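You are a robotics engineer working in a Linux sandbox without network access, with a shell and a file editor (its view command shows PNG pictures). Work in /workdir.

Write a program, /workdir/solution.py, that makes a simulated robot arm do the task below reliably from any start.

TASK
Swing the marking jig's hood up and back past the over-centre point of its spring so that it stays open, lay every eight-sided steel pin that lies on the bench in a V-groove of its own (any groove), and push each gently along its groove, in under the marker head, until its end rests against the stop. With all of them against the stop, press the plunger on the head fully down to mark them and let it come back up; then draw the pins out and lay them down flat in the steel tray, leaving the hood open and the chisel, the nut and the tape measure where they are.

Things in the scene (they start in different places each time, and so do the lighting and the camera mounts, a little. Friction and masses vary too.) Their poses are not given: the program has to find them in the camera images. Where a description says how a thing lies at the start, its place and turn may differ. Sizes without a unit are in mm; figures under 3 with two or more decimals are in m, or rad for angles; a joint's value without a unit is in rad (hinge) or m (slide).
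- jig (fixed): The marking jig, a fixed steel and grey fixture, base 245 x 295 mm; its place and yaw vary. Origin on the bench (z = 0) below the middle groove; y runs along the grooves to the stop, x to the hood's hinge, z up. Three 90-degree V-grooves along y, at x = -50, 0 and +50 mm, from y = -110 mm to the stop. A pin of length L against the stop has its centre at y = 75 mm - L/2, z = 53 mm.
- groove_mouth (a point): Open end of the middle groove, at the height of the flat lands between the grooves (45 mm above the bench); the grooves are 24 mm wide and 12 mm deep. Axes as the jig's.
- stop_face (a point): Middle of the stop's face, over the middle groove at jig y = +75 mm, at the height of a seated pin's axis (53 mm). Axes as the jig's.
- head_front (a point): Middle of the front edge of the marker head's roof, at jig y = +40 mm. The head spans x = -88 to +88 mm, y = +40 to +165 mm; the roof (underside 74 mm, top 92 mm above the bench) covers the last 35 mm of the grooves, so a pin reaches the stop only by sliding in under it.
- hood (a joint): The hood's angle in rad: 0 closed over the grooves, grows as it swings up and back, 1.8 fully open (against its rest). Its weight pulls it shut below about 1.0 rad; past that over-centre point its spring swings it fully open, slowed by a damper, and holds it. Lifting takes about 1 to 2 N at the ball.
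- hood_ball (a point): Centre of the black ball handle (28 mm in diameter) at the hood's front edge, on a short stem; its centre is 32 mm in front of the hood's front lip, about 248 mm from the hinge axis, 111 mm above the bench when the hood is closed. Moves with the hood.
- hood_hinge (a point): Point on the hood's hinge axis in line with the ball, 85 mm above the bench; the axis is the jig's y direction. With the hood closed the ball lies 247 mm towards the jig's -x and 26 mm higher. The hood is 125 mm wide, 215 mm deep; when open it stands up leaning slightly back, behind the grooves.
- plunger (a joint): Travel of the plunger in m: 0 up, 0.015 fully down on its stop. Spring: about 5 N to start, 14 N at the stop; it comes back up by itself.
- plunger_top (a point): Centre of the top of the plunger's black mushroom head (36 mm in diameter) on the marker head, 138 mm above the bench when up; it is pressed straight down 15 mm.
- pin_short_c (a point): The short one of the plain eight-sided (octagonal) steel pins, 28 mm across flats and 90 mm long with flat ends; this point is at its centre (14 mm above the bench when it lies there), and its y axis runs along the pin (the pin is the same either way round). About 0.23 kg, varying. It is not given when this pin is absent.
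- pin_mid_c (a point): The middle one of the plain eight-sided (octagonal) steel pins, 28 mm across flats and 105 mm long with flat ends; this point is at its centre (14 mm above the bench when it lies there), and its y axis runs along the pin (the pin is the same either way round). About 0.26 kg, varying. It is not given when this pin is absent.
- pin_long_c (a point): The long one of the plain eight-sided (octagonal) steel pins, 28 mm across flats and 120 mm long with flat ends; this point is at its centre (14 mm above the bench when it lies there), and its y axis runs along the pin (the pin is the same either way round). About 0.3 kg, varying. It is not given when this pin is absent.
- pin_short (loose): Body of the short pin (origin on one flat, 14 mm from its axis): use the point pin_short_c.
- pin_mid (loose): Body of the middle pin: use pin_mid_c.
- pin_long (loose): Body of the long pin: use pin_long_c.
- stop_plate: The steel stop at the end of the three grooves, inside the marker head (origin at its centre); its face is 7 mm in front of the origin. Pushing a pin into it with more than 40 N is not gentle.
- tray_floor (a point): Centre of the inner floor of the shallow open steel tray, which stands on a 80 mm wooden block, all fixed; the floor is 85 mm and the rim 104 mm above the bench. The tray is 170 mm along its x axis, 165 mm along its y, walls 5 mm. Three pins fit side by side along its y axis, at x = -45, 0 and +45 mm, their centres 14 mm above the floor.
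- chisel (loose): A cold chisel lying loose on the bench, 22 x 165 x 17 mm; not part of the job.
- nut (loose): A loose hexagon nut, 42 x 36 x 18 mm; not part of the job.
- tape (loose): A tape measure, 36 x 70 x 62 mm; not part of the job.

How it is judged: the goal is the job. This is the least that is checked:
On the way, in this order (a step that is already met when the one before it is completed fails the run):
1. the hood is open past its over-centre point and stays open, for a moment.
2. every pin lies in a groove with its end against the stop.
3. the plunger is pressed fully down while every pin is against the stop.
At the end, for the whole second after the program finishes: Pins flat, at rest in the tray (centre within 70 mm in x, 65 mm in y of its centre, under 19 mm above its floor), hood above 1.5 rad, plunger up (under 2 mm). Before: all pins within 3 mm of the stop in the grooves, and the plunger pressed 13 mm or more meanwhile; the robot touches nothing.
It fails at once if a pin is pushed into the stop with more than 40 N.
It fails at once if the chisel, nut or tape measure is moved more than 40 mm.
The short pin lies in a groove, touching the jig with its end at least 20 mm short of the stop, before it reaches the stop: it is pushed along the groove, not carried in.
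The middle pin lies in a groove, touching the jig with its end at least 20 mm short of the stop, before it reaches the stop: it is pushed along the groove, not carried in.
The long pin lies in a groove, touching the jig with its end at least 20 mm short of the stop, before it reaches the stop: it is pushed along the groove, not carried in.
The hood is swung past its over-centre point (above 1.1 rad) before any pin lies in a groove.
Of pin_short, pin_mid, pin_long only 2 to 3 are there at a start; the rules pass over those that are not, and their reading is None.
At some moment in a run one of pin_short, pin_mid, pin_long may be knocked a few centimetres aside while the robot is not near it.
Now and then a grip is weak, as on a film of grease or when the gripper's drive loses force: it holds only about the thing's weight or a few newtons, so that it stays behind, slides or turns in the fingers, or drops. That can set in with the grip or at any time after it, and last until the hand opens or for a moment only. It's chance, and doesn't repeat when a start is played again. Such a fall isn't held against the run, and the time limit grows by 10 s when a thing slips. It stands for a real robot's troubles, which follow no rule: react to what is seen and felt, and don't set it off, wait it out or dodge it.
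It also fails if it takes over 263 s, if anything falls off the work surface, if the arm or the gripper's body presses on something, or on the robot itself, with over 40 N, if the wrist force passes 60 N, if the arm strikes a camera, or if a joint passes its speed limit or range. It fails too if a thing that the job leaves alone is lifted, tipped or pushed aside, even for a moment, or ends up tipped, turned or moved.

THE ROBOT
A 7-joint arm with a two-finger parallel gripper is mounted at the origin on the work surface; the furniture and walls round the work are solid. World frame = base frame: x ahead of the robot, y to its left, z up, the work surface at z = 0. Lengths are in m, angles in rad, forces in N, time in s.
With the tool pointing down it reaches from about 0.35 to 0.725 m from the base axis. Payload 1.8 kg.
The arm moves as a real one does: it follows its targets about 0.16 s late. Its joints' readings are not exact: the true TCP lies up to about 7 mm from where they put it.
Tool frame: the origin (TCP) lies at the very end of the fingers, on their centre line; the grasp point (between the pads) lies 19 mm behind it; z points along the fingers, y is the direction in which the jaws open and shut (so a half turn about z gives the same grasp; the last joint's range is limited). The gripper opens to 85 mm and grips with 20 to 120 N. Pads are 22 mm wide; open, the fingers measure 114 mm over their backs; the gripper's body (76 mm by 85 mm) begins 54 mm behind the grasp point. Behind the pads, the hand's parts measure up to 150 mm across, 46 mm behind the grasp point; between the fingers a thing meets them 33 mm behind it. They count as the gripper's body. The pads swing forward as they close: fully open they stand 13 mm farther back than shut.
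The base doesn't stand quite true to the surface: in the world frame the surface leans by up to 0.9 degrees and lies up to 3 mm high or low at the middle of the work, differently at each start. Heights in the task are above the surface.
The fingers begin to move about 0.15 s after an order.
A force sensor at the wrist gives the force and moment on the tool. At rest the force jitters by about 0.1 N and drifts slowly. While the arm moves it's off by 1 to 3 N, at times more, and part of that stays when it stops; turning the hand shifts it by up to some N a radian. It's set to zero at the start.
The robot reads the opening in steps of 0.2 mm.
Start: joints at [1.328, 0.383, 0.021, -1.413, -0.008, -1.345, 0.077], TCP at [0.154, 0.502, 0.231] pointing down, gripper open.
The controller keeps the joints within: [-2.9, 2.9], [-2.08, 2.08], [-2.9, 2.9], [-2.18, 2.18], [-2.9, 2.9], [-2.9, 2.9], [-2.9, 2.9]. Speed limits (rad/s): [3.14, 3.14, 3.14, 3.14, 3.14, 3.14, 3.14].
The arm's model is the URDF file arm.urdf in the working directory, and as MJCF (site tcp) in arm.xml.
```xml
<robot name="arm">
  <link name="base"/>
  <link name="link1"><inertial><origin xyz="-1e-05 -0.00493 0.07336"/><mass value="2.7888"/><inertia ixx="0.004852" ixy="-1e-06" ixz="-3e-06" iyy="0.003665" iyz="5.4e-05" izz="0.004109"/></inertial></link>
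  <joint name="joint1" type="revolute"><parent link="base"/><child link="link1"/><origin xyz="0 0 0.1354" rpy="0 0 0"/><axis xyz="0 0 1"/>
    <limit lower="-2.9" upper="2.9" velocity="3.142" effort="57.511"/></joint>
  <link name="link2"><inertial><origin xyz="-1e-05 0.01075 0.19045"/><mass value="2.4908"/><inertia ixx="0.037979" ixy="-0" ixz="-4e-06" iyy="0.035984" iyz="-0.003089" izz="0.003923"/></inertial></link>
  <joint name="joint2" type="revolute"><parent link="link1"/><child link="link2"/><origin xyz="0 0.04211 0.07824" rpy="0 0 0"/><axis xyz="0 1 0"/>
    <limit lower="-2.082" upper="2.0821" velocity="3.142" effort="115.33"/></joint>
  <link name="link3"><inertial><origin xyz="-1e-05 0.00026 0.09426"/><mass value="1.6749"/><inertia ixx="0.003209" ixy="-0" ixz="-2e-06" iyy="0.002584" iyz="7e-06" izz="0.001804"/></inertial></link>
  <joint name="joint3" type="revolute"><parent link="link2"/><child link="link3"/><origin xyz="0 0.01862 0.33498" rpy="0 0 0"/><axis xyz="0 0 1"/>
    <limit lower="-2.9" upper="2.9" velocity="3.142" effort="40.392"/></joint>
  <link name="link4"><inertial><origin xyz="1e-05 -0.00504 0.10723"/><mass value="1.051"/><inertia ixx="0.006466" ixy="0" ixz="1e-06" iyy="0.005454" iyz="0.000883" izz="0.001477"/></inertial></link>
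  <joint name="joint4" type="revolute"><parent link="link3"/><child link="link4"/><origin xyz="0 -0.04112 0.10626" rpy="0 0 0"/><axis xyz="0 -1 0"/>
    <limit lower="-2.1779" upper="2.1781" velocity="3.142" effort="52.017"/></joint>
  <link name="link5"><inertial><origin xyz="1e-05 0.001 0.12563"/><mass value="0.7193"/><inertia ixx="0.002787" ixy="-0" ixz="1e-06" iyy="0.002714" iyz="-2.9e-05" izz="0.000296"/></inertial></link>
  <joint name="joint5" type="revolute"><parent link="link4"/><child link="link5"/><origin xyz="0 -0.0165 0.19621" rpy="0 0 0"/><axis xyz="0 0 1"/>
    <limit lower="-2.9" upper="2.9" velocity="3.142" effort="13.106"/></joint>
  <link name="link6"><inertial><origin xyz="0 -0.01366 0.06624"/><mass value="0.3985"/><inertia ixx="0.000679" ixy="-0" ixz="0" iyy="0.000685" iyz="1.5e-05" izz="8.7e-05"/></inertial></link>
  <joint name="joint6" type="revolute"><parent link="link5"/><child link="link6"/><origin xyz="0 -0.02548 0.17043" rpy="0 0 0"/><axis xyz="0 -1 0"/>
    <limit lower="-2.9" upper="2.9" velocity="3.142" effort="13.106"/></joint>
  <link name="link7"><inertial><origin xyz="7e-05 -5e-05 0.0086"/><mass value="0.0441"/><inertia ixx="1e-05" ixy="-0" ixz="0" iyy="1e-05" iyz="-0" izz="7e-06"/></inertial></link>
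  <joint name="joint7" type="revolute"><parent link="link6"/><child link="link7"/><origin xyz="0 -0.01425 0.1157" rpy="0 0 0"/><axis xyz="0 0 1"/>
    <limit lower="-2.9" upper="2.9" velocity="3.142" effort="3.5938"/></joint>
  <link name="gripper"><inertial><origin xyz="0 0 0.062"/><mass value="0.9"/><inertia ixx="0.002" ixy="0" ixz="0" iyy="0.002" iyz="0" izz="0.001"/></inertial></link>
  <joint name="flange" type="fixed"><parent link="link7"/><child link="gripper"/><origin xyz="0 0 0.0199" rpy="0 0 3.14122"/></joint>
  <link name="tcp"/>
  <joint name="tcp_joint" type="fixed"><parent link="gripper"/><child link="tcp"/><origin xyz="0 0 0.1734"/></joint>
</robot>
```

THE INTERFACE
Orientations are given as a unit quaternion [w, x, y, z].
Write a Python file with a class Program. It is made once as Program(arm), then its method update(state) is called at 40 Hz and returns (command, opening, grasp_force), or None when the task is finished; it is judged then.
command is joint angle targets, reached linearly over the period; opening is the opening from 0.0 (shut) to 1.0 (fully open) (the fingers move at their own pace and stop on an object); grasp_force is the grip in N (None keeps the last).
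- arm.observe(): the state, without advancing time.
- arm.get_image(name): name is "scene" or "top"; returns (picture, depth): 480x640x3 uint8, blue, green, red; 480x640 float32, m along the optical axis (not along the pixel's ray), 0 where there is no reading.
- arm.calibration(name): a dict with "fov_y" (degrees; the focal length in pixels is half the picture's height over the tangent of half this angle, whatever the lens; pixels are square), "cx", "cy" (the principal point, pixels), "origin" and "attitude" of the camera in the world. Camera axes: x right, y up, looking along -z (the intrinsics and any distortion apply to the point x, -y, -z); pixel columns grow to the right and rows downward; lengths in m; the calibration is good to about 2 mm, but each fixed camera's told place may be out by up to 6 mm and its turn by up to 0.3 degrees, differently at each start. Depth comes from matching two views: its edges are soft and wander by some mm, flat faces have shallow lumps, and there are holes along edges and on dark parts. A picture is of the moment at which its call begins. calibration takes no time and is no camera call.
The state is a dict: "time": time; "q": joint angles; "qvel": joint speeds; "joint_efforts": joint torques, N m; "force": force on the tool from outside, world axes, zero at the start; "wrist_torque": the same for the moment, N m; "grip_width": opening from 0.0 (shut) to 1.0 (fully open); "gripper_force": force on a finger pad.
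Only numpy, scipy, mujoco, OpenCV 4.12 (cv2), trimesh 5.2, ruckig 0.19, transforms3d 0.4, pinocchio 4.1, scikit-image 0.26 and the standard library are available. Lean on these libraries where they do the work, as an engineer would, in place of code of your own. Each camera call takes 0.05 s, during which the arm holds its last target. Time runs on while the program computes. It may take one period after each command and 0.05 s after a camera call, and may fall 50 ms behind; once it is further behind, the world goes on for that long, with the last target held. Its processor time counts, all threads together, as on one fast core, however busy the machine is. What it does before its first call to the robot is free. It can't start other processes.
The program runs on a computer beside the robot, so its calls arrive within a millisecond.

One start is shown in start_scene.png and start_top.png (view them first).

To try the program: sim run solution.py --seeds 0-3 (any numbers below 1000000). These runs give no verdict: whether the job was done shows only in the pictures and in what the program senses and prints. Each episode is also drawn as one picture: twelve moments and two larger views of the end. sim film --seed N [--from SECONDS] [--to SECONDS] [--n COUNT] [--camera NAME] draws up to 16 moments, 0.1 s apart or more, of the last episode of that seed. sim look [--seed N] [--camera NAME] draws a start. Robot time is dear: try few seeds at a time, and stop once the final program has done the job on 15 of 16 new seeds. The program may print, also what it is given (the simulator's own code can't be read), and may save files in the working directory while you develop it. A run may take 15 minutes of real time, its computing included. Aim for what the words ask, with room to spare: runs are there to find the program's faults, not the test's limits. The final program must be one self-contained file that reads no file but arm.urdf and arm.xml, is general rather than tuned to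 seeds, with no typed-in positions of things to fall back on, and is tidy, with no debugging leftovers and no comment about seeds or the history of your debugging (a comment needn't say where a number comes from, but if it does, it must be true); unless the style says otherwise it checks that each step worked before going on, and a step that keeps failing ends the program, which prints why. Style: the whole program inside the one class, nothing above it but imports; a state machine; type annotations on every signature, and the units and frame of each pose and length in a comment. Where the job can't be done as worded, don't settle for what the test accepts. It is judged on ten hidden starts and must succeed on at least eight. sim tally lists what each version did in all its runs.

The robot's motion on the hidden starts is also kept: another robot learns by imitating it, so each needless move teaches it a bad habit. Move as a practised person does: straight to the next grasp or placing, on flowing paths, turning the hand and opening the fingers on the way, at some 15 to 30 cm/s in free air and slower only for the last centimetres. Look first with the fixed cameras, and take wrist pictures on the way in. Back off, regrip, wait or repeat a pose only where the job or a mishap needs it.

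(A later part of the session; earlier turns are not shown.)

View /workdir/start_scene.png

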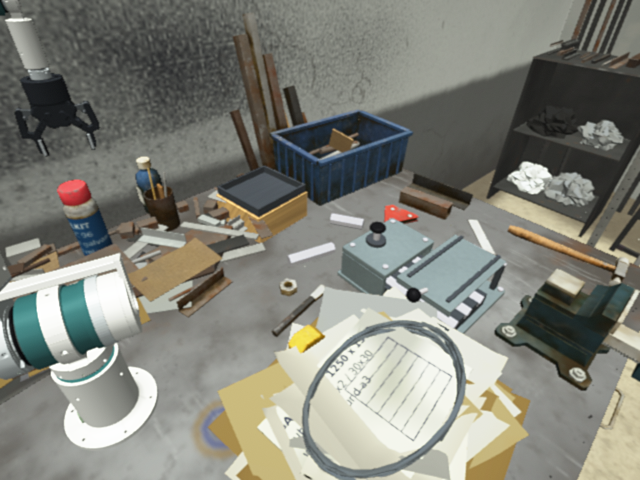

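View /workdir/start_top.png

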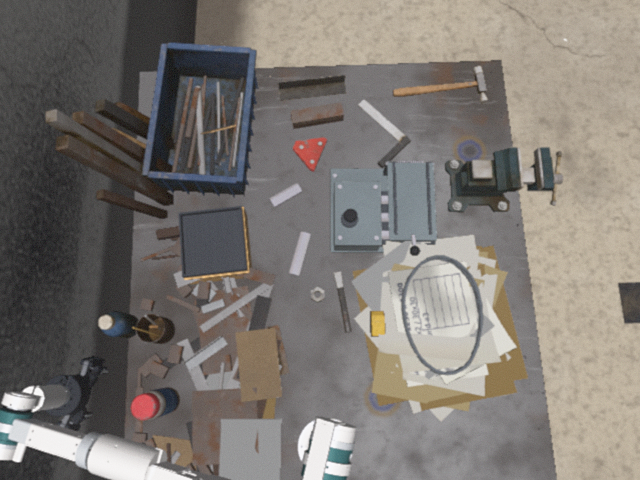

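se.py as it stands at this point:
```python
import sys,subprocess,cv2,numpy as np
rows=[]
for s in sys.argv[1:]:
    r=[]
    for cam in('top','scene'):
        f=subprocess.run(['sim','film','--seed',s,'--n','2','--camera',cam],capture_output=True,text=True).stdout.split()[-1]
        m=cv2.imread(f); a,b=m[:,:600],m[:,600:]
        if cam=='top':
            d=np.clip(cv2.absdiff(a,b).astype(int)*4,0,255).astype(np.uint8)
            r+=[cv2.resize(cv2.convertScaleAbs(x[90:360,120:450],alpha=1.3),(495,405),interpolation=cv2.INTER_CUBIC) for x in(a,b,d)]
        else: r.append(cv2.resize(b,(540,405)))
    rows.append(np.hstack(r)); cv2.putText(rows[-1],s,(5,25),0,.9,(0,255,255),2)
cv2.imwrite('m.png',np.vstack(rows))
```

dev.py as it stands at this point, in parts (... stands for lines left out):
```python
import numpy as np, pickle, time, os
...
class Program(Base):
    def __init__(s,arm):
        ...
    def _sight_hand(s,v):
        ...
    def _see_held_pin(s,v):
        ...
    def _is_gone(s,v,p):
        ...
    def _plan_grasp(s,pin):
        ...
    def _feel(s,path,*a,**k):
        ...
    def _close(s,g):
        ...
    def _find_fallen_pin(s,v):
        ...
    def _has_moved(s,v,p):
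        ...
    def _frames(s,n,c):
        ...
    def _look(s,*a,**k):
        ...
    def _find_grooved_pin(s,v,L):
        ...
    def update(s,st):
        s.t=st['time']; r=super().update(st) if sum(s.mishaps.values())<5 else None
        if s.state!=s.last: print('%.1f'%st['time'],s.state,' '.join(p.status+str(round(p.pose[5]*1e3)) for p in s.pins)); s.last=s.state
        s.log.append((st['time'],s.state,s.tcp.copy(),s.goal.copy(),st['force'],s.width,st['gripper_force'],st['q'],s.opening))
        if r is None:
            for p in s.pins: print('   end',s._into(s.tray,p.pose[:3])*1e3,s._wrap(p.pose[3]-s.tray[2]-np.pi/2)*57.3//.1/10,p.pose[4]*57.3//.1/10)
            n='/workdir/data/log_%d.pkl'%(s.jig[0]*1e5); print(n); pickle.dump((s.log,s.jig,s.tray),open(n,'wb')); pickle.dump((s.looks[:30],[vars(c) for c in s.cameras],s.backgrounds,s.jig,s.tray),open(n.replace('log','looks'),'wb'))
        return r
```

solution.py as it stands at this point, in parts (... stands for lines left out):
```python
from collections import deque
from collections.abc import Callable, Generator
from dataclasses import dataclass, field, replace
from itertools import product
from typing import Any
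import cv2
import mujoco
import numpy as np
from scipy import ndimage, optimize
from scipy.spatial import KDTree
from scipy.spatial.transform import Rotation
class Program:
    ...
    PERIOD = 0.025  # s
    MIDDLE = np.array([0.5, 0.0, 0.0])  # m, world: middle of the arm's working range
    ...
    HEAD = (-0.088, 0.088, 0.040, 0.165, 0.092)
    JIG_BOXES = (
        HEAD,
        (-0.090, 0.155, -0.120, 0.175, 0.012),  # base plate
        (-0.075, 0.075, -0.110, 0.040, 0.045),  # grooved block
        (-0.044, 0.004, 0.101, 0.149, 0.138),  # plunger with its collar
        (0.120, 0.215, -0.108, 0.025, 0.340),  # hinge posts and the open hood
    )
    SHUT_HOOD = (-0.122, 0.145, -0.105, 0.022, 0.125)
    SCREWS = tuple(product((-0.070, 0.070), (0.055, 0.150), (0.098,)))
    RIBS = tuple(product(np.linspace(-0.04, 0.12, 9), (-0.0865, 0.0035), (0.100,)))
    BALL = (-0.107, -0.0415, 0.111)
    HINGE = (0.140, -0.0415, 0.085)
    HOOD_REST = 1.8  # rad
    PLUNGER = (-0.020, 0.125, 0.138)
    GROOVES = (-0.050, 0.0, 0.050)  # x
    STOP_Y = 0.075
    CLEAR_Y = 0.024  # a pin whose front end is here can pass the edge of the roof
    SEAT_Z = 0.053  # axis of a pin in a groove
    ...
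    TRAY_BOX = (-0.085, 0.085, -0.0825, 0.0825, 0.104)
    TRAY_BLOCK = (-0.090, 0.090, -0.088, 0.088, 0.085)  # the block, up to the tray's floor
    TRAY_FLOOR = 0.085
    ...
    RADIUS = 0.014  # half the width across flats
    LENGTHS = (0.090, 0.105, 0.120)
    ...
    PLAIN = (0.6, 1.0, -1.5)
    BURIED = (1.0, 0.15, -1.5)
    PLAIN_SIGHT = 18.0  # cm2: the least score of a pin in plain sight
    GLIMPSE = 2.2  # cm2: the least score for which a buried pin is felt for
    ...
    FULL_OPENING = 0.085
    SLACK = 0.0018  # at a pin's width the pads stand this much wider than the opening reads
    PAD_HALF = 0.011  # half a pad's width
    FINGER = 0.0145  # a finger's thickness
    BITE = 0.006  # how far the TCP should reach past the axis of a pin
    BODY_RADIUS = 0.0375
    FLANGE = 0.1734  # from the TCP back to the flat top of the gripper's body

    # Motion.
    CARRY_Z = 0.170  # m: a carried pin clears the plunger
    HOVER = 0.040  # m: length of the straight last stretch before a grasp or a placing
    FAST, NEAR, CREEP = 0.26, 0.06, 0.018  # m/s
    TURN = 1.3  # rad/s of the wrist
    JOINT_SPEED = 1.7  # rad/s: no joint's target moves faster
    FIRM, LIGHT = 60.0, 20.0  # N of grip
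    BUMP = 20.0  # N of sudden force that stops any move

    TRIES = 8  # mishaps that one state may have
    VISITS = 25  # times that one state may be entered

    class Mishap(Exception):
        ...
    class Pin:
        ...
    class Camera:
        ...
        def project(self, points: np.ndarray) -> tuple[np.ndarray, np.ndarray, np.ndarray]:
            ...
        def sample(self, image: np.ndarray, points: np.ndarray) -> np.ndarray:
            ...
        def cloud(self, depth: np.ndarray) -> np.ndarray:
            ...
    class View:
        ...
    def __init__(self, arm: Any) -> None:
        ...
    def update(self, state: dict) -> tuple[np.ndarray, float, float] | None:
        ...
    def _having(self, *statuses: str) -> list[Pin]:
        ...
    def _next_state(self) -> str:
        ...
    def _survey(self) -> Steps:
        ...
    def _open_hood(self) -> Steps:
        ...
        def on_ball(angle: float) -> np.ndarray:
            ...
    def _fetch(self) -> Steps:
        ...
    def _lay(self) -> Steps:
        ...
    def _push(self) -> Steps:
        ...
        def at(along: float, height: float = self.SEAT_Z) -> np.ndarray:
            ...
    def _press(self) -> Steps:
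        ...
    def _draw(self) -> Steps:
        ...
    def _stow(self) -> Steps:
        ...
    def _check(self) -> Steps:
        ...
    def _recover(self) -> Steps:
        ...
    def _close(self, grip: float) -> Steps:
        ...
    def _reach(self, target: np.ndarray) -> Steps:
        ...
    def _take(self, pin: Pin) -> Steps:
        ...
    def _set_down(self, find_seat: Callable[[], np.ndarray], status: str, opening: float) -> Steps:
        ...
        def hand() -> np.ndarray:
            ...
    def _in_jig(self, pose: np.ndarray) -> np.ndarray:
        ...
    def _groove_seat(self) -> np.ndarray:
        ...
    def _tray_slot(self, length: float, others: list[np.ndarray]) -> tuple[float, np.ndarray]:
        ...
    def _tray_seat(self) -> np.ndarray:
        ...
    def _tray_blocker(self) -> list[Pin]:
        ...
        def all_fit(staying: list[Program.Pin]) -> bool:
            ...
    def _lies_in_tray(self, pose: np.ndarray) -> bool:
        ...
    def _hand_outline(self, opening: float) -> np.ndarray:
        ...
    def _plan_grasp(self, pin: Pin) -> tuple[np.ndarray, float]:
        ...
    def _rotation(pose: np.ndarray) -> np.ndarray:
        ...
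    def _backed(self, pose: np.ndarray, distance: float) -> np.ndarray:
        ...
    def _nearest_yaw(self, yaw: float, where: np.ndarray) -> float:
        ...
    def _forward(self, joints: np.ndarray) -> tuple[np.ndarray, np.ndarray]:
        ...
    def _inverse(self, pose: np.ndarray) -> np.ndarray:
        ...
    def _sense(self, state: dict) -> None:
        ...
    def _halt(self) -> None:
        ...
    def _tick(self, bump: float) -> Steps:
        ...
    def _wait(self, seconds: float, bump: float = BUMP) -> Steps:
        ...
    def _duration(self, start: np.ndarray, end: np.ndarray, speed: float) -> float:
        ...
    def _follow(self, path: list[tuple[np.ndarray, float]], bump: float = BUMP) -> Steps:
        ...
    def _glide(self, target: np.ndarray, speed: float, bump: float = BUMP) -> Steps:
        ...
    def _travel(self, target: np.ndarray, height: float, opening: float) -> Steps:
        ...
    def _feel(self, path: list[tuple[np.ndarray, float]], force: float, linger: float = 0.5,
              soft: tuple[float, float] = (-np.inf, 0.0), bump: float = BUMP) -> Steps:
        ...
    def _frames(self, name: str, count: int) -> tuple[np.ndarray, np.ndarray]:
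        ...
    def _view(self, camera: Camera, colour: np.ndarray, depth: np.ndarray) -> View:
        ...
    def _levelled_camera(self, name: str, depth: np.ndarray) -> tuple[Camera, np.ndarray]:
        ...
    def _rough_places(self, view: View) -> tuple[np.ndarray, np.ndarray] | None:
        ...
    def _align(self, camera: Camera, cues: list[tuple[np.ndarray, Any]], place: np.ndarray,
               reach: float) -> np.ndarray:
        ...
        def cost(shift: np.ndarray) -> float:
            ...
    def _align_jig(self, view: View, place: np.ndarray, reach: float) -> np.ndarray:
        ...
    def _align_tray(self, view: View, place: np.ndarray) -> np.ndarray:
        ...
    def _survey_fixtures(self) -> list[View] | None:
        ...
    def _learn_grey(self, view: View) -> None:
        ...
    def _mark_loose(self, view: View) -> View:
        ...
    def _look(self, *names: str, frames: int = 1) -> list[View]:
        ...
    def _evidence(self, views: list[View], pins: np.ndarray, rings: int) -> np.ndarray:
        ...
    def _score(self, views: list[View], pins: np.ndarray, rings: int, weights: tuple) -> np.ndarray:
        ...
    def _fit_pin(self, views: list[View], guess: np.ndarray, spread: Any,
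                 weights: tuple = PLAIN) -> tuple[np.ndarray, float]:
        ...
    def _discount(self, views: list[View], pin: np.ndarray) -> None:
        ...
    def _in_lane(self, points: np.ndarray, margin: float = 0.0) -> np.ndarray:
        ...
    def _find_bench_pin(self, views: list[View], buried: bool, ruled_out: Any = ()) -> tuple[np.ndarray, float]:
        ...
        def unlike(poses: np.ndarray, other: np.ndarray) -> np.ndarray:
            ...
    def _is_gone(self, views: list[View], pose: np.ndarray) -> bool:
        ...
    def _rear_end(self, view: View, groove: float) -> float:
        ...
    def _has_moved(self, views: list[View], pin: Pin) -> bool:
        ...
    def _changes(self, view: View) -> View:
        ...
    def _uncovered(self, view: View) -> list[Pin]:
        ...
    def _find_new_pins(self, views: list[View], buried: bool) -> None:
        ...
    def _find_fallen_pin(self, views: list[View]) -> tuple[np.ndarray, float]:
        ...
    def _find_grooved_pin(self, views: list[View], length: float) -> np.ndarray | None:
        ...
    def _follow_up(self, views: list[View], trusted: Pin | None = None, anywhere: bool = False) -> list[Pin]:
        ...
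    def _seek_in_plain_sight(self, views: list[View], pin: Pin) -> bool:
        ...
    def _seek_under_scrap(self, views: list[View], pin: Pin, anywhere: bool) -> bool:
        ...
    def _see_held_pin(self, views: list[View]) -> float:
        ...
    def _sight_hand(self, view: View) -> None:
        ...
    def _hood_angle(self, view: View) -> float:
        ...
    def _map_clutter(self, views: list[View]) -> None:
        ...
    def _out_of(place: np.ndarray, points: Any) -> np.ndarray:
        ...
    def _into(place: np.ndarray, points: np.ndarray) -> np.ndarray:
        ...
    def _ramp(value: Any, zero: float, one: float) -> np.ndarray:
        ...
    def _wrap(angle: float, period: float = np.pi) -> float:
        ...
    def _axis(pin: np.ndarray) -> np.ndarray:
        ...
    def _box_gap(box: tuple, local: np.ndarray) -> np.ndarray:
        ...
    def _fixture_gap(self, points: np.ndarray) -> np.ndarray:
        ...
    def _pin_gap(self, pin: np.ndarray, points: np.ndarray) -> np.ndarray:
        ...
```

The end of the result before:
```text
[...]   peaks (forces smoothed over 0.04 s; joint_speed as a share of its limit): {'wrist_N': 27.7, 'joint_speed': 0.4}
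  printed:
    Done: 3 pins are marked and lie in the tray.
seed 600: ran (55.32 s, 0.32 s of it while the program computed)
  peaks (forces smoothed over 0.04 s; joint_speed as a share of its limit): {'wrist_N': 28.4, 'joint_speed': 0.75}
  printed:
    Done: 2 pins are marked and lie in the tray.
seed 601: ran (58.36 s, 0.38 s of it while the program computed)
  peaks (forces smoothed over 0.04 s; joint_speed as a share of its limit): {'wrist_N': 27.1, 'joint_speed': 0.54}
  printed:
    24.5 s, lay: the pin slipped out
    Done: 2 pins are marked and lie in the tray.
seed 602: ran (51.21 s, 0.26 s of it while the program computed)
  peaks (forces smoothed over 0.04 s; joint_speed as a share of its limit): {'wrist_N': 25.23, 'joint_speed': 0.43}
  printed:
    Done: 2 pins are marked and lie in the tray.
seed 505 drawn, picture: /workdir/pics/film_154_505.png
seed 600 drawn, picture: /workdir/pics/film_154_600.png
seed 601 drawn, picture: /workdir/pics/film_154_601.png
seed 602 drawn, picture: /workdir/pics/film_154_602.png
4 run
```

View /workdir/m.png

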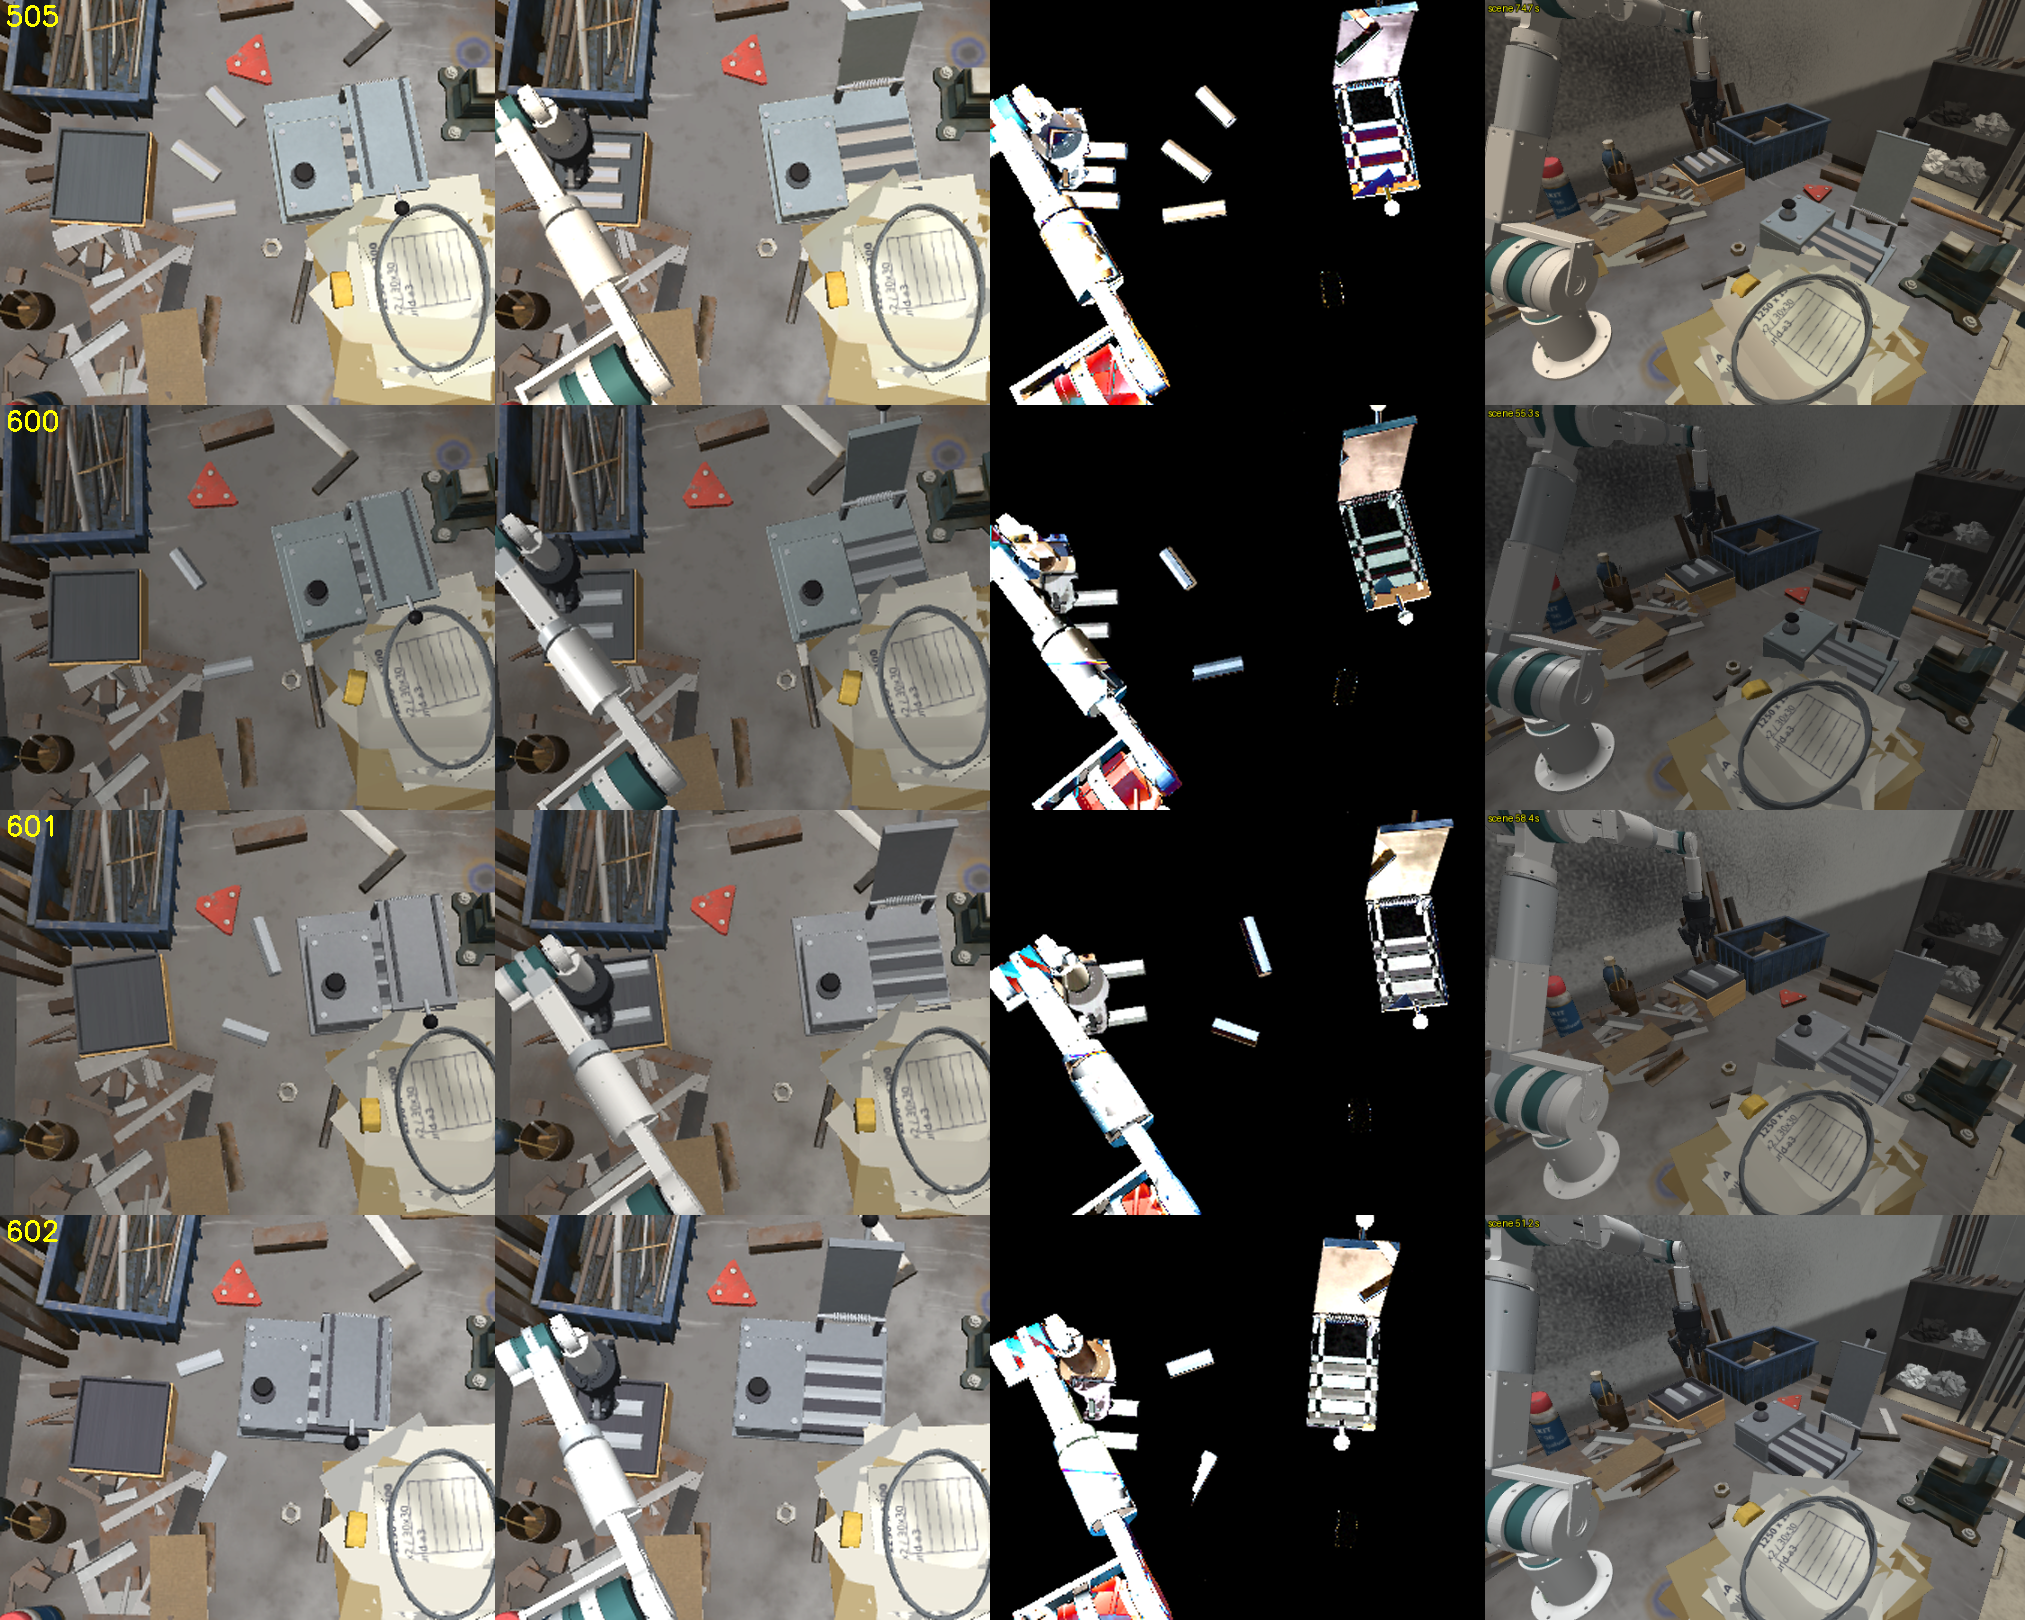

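```bash
cd /workdir && sed -i "s/st\['q'\],s.opening))/st['q'],s.opening,st['qvel'],st['wrist_torque']))/" dev.py && sim run dev.py --seeds 600 | grep -v "sight"; cat > sp.py <<'EOF'
import pickle,numpy as np,glob,os,sys
from solution import Program as P
np.set_printoptions(precision=2,suppress=True,linewidth=190)
for f in sorted(glob.glob('data/log_*'),key=os.path.getmtime)[-int(sys.argv[1]):]:
    L,jig,tray=pickle.load(open(f,'rb')); t=np.array([l[0] for l in L]); q=np.array([l[7] for l in L])
    v=np.diff(q,axis=0)/np.diff(t)[:,None]; a=abs(v[1:-1]-(v[:-2]+v[2:])/2)
    print(f,'a',a.max(0),'v',abs(v).max(0))
    for i in np.argsort(-a[:,4:].max(1))[:5]: print('    %.2f'%t[i+1],L[i+1][1],a[i][4:],v[i+1][4:],'w %.1f->%.1f'%(L[i][5]*1e3,L[i+3][5]*1e3),(P._into(jig,L[i+1][2])*1e3).round(),L[i+2][4])
EOF
python sp.py 1
```

```text
seed 600: ran (55.18 s, 0.28 s of it while the program computed)
  peaks (forces smoothed over 0.04 s; joint_speed as a share of its limit): {'wrist_N': 27.22, 'joint_speed': 0.38}
  printed:
    0.0 survey loose119 loose90
    0.6 open hood loose119 loose90
       grasp [ 411.4  104.7   14.  1663.3    0.   119.1] [ 0.  0. -6.] [95.3  0.   0. ] 0.06
    8.7 fetch loose119 loose90
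    13.2 lay held119 loose90
       held over -0.2->-0.5 L 119->118 tip 0.00 bite 5.6->3.8
       felt [ 50.7 -34.5  49.3] F [ 0.3 -0.4  3.3]
    16.9 push laid118 loose90
       felt [ 48.6 -55.3  54.7] F [ 3.6 -5.3  0.1]
       grasp [620.6 152.4  14.  549.9   0.   90.1] [ 0.  0. -6.] [31.5  0.   0. ] 0.06
    20.6 fetch seated120 loose90
    25.3 lay seated120 held90
       held over 0.1->2.2 L 90->90 tip 0.00 bite 5.4->3.3
       felt [  0.4 -23.6  49.1] F [ 0.  -0.4  3.6]
    29.0 push seated120 laid90
       felt [ -1.4 -26.   54.5] F [ 3.6 -5.2 -0.3]
    32.7 press seated120 seated90
       felt [-19.9 123.2 123.4] F [-6.2  1.3 24.2]
    35.7 draw seated120 seated90
    39.0 stow seated120 held90
       held over 12.0->12.8 L 90->90 tip 0.01 bite 5.1->6.1
       felt [29.2 13.  92.6] F [-0.6 -0.4  4.4]
    43.5 draw seated120 stowed90
    48.5 stow held120 stowed90
       held over 0.1->1.2 L 120->120 tip 0.00 bite 5.6->6.6
       felt [-30.6   1.   93.3] F [-0.4 -0.5  3.8]
    53.0 check stowed120 stowed90
    Done: 2 pins are marked and lie in the tray.
    53.8 done stowed120 stowed90
       end [-28.7   1.7 100.1] 1.7 0.2
       end [31.9  4.6 98.7] -1.1 -0.5
    /workdir/data/log_55828.pkl
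seed 600 drawn, picture: /workdir/pics/film_155_600.png
1 run
data/log_55828.pkl a [0.06 0.02 0.09 0.04 0.27 0.07 0.54] v [0.8  0.4  0.16 0.68 0.43 0.69 1.2 ]
    17.18 push [0.   0.03 0.54] [ 0.03 -0.07  0.53] w 36.0->36.0 [ 48. -34.  48.] [ 1.16 -1.43 -2.88]
    17.21 push [0.03 0.   0.28] [ 0.06 -0.11 -0.03] w 36.0->36.0 [ 47. -34.  49.] [ 1.53 -0.35 -2.7 ]
    9.26 fetch [0.27 0.   0.04] [-0.31  0.18 -0.54] w 60.0->60.0 [ 34.  18. 301.] [-0.66  2.19 -0.82]
    17.16 push [0.05 0.01 0.26] [-0.01 -0.09  0.01] w 36.0->36.0 [ 48. -34.  48.] [ 0.87 -1.31 -1.31]
    16.86 lay [0.08 0.   0.25] [-0.08  0.02 -0.4 ] w 27.9->35.7 [ 51. -35.  49.] [ 0.9  -1.26 -0.68]
```

```bash
cd /workdir && sed -i 's/FIRM, LIGHT = 60.0, 20.0/FIRM, LIGHT = 40.0, 20.0/; s/TURN = 1.3  #/TURN = 1.1  #/' solution.py && md5sum solution.py; sim run solution.py --seeds 700-703 && python se.py 700 701 702 703
```

View /workdir/m.png

```text
8e9dd4917d40c85258577f6215a6845f  solution.py
seed 700: ran (83.57 s, 0.42 s of it while the program computed)
  peaks (forces smoothed over 0.04 s; joint_speed as a share of its limit): {'wrist_N': 26.65, 'joint_speed': 0.29}
  printed:
    Done: 3 pins are marked and lie in the tray.
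seed 701: ran (78.31 s, 0.38 s of it while the program computed)
  peaks (forces smoothed over 0.04 s; joint_speed as a share of its limit): {'wrist_N': 26.46, 'joint_speed': 0.49}
  printed:
    24.3 s, lay: the pin slipped out
    Done: 3 pins are marked and lie in the tray.
seed 702: ran (53.33 s, 0.2 s of it while the program computed)
  peaks (forces smoothed over 0.04 s; joint_speed as a share of its limit): {'wrist_N': 25.55, 'joint_speed': 0.3}
  printed:
    Done: 2 pins are marked and lie in the tray.
seed 703: ran (75.8 s, 0.35 s of it while the program computed)
  peaks (forces smoothed over 0.04 s; joint_speed as a share of its limit): {'wrist_N': 25.98, 'joint_speed': 0.38}
  printed:
    Done: 3 pins are marked and lie in the tray.
seed 700 drawn, picture: /workdir/pics/film_159_700.png
seed 701 drawn, picture: /workdir/pics/film_159_701.png
seed 702 drawn, picture: /workdir/pics/film_159_702.png
seed 703 drawn, picture: /workdir/pics/film_159_703.png
4 run
```

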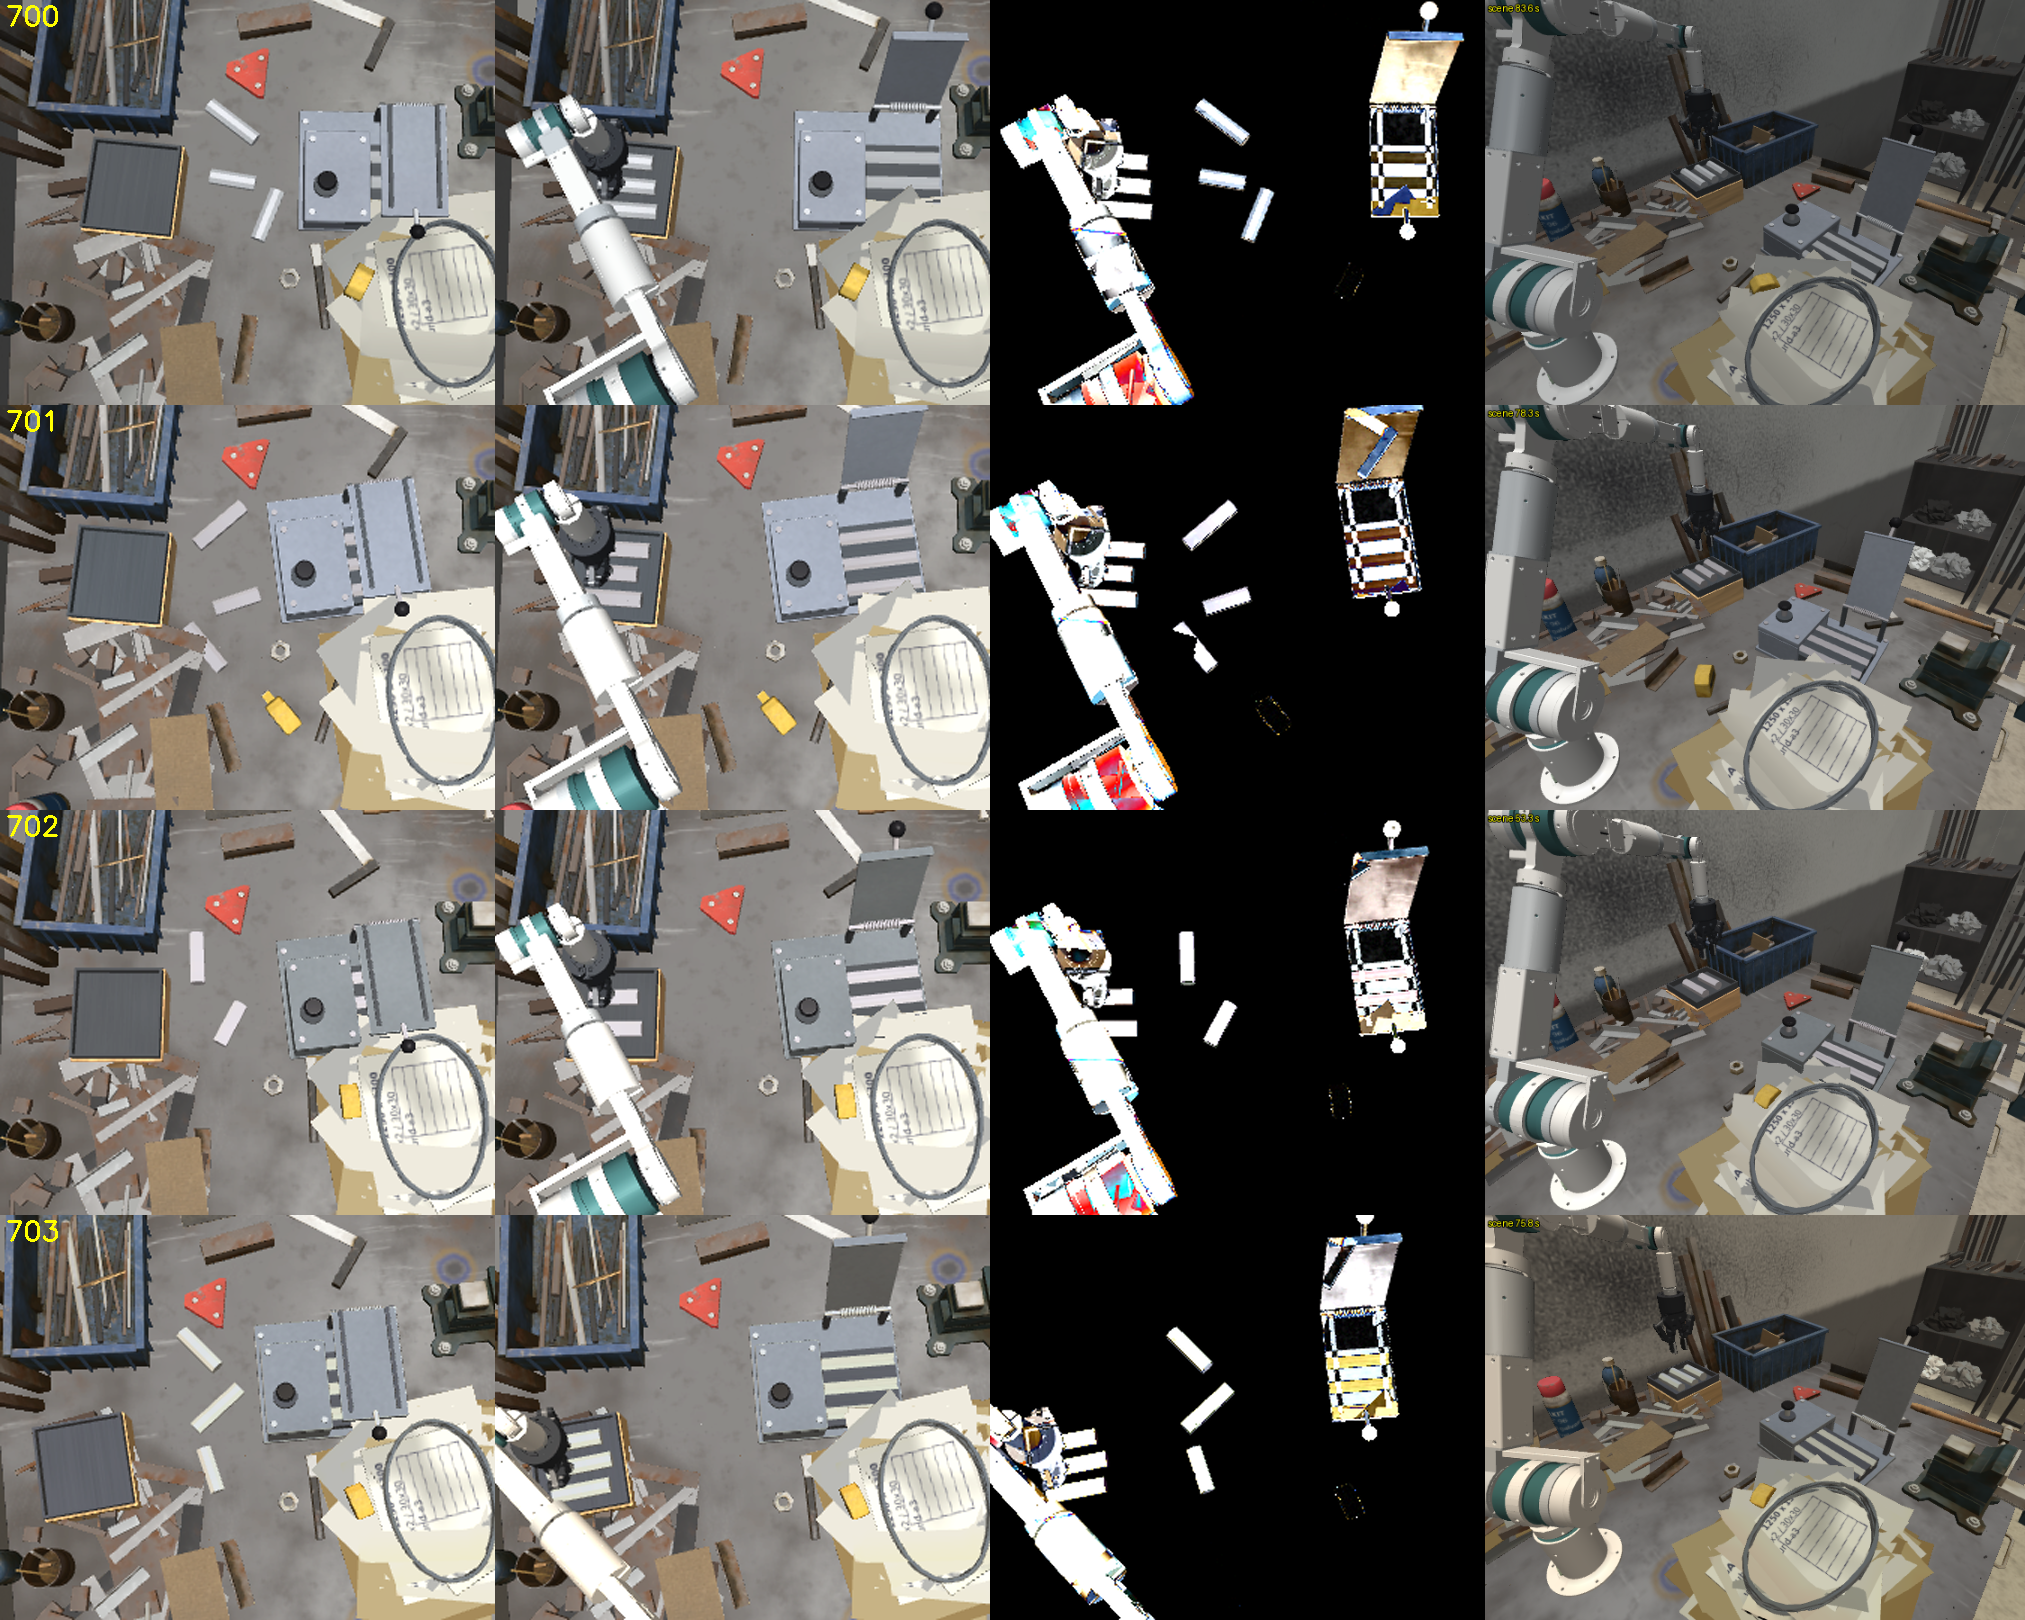

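```bash
cd /workdir && sim run solution.py --seeds 704-707 && python se.py 704 705 706 707
```

View /workdir/m.png

```text
seed 704: ran (82.64 s, 0.49 s of it while the program computed)
  peaks (forces smoothed over 0.04 s; joint_speed as a share of its limit): {'wrist_N': 27.25, 'joint_speed': 0.38}
  printed:
    12.9 s, lay: the pin slipped out
    28.7 s, lay: the pin slipped out
    Done: 3 pins are marked and lie in the tray.
seed 705: ran (75.39 s, 0.39 s of it while the program computed)
  peaks (forces smoothed over 0.04 s; joint_speed as a share of its limit): {'wrist_N': 23.79, 'joint_speed': 0.33}
  printed:
    Done: 3 pins are marked and lie in the tray.
seed 706: ran (58.98 s, 0.28 s of it while the program computed)
  peaks (forces smoothed over 0.04 s; joint_speed as a share of its limit): {'wrist_N': 26.32, 'joint_speed': 0.4}
  printed:
    38.8 s, stow: the pin slipped out
    Done: 2 pins are marked and lie in the tray.
seed 707: ran (75.4 s, 0.45 s of it while the program computed)
  peaks (forces smoothed over 0.04 s; joint_speed as a share of its limit): {'wrist_N': 25.15, 'joint_speed': 0.37}
  printed:
    Done: 3 pins are marked and lie in the tray.
seed 704 drawn, picture: /workdir/pics/film_163_704.png
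seed 705 drawn, picture: /workdir/pics/film_163_705.png
seed 706 drawn, picture: /workdir/pics/film_163_706.png
seed 707 drawn, picture: /workdir/pics/film_163_707.png
4 run
```

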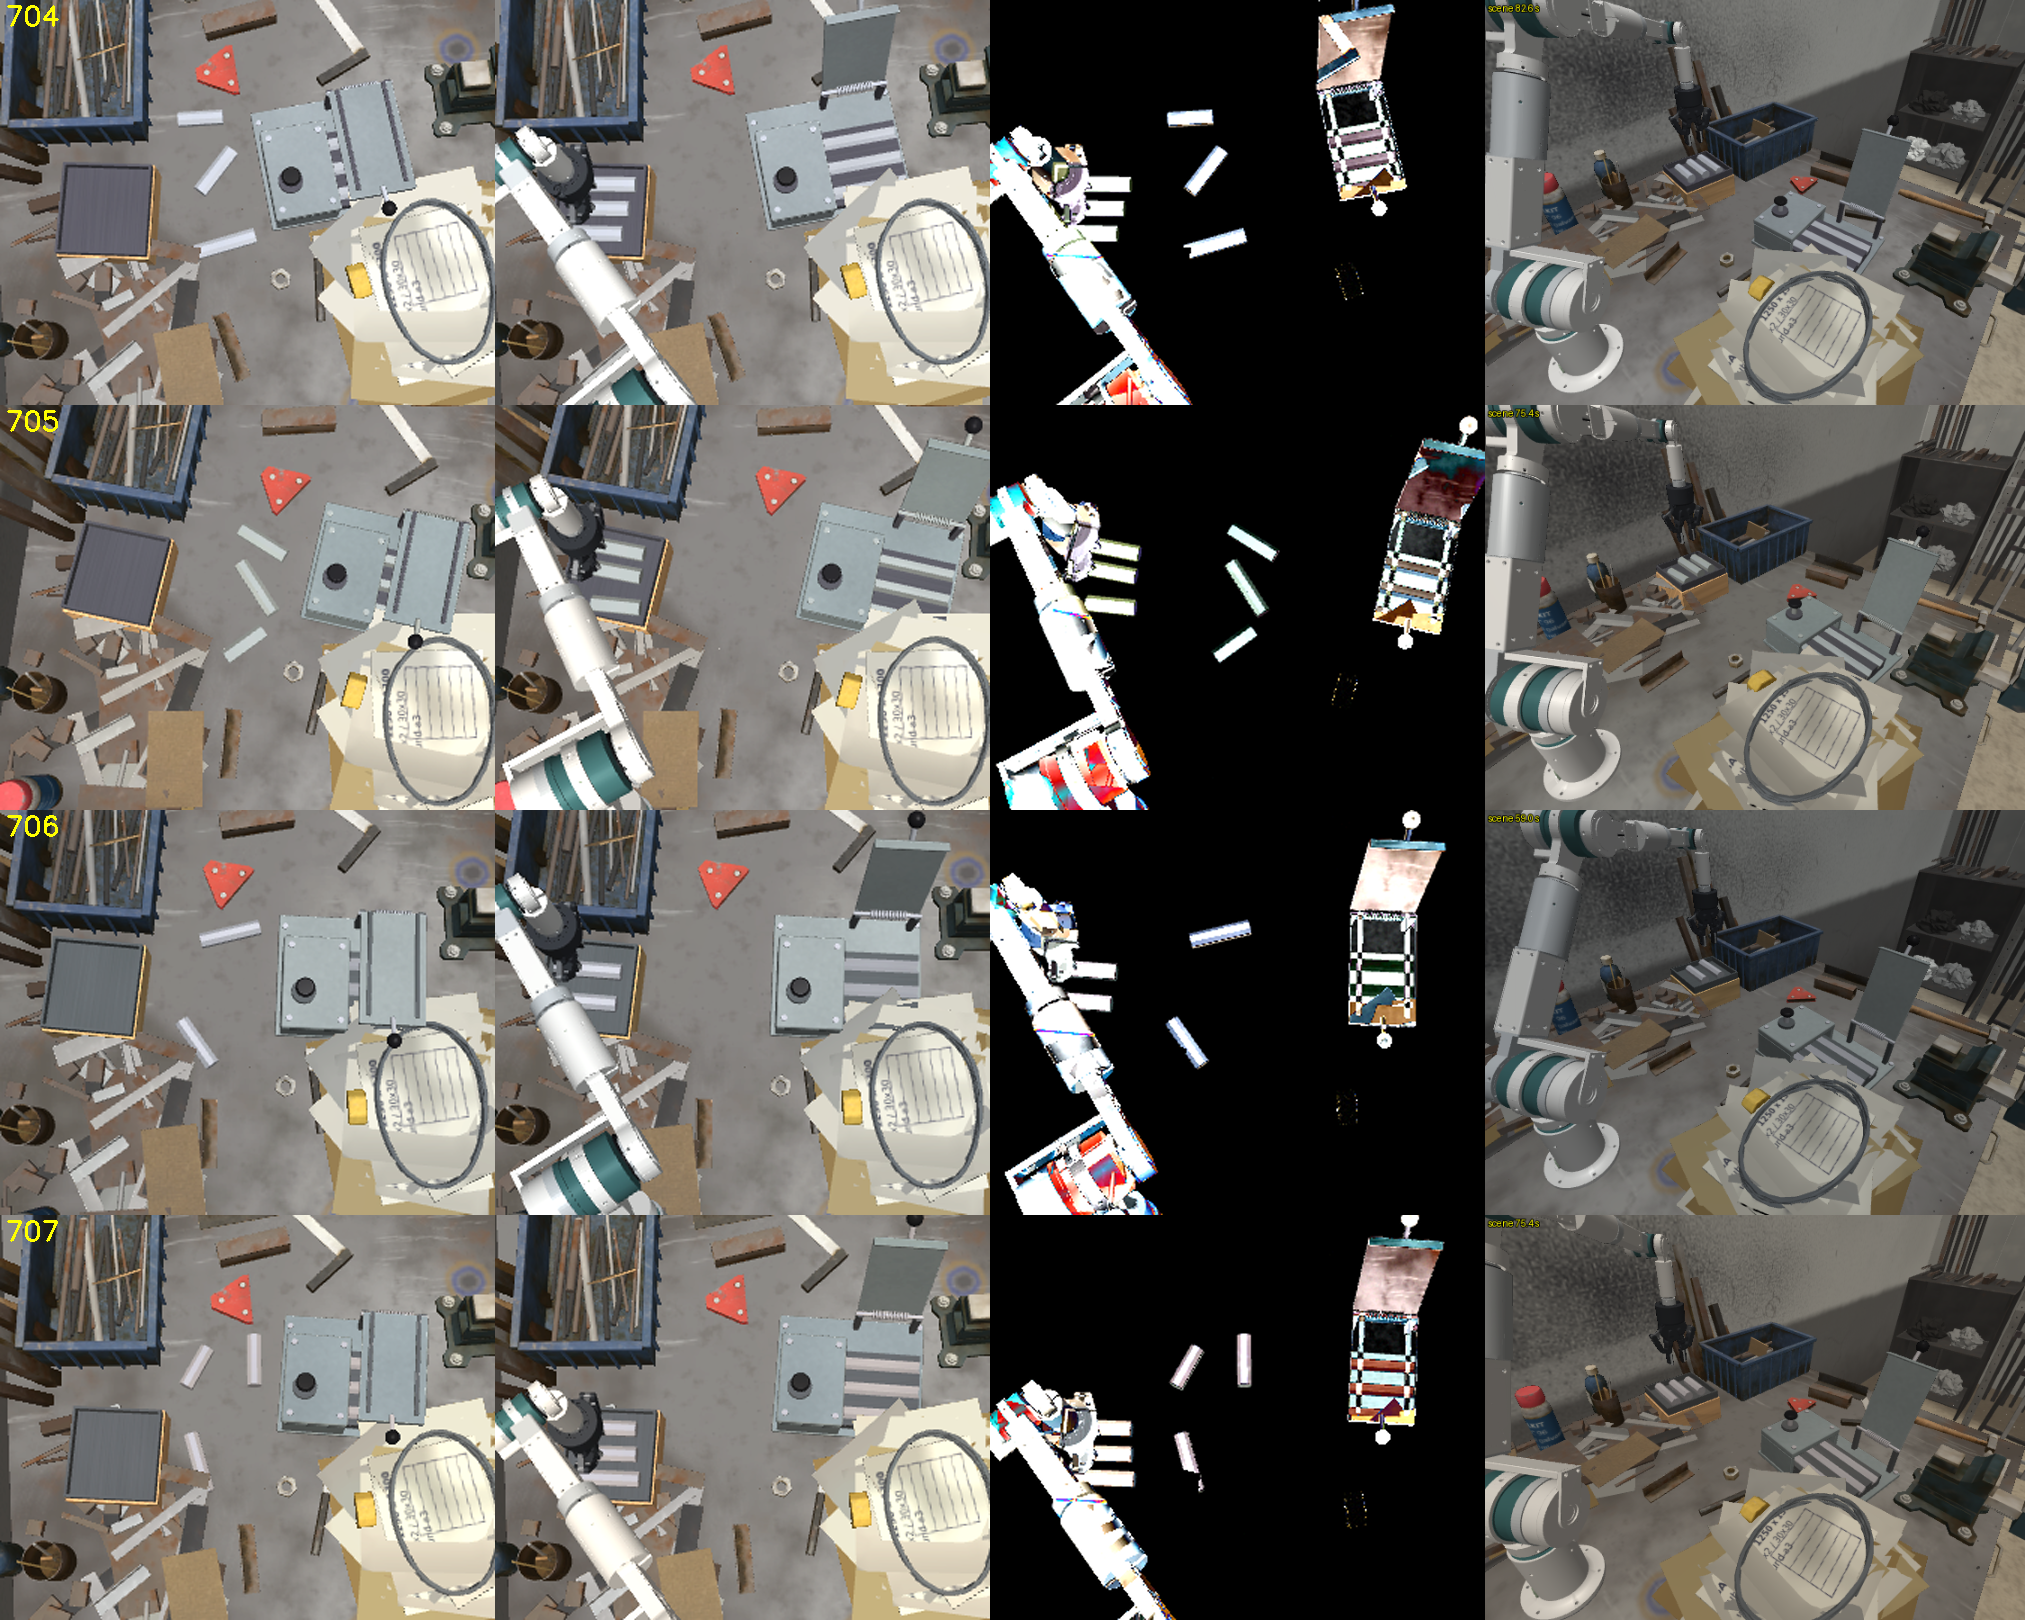

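Call bash:
```json
{"restart": true}
```

```bash
cd /workdir && md5sum solution.py; grep -n -i "seed\|debug\|todo\|pickle\|open(" solution.py; grep -n "print(" solution.py; awk 'length>120' solution.py; timeout 30 python -c "
import ast;t=ast.parse(open('solution.py').read())
print({type(n).__name__ for n in t.body})
print('unannotated',[n.name for n in ast.walk(t) if isinstance(n,ast.FunctionDef) and (n.returns is None or any(a.annotation is None and a.arg!='self' for a in n.args.args))])
import solution; solution.Program(None); print('loads')"; timeout 30 sim tally
```

```text
8e9dd4917d40c85258577f6215a6845f  solution.py
204:                print(f"{state['time']:.1f} s, {self.state}: {mishap}")
207:                    print(f"Giving up: '{self.state}' keeps failing ({mishap}).")
211:                print(f"Done: {len(self.pins)} pins are marked and lie in the tray.")
215:                print(f"Giving up: '{self.state}' comes round again and again.")
{'ImportFrom', 'Import', 'ClassDef'}
unannotated []
loads
versions 1-9: 111 runs
version 10, dev.py: 4 runs, on seeds 7,108,111,201; peak wrist force 28 N, highest fall 1 mm, largest shift of a thing to be left alone 0 mm
version 11, drop.py: 2 runs, on seeds 10,12; peak wrist force 33 N, highest fall 71 mm, largest shift of a thing to be left alone 0 mm
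version 12, hid.py: 1 runs, on seeds 107; peak wrist force 25 N, highest fall 1 mm, largest shift of a thing to be left alone 0 mm
version 13, solution.py: 4 runs, on seeds 200-203; peak wrist force 27 N, highest fall 2 mm, largest shift of a thing to be left alone 0 mm
version 14, solution.py: 8 runs, on seeds 300-307; peak wrist force 27 N, highest fall 1 mm, largest shift of a thing to be left alone 0 mm
version 15, hid.py: 2 runs, on seeds 304,307; peak wrist force 27 N, highest fall 0 mm, largest shift of a thing to be left alone 0 mm
version 16, solution.py: 8 runs, on seeds 400-407; peak wrist force 27 N, highest fall 1 mm, largest shift of a thing to be left alone 0 mm
version 17, hid.py: 2 runs, on seeds 400,403; peak wrist force 7 N, highest fall 0 mm, largest shift of a thing to be left alone 0 mm
version 18, solution.py: 8 runs, on seeds 500-507; peak wrist force 28 N, highest fall 1 mm, largest shift of a thing to be left alone 0 mm
version 19, solution.py: 4 runs, on seeds 505,600-602; peak wrist force 28 N, highest fall 1 mm, largest shift of a thing to be left alone 0 mm
version 20, dev.py: 1 runs, on seeds 600; peak wrist force 27 N, highest fall 0 mm, largest shift of a thing to be left alone 0 mm
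version 21, solution.py as it stands: 8 runs, on seeds 700-707; peak wrist force 27 N, highest fall 1 mm, largest shift of a thing to be left alone 0 mm
```

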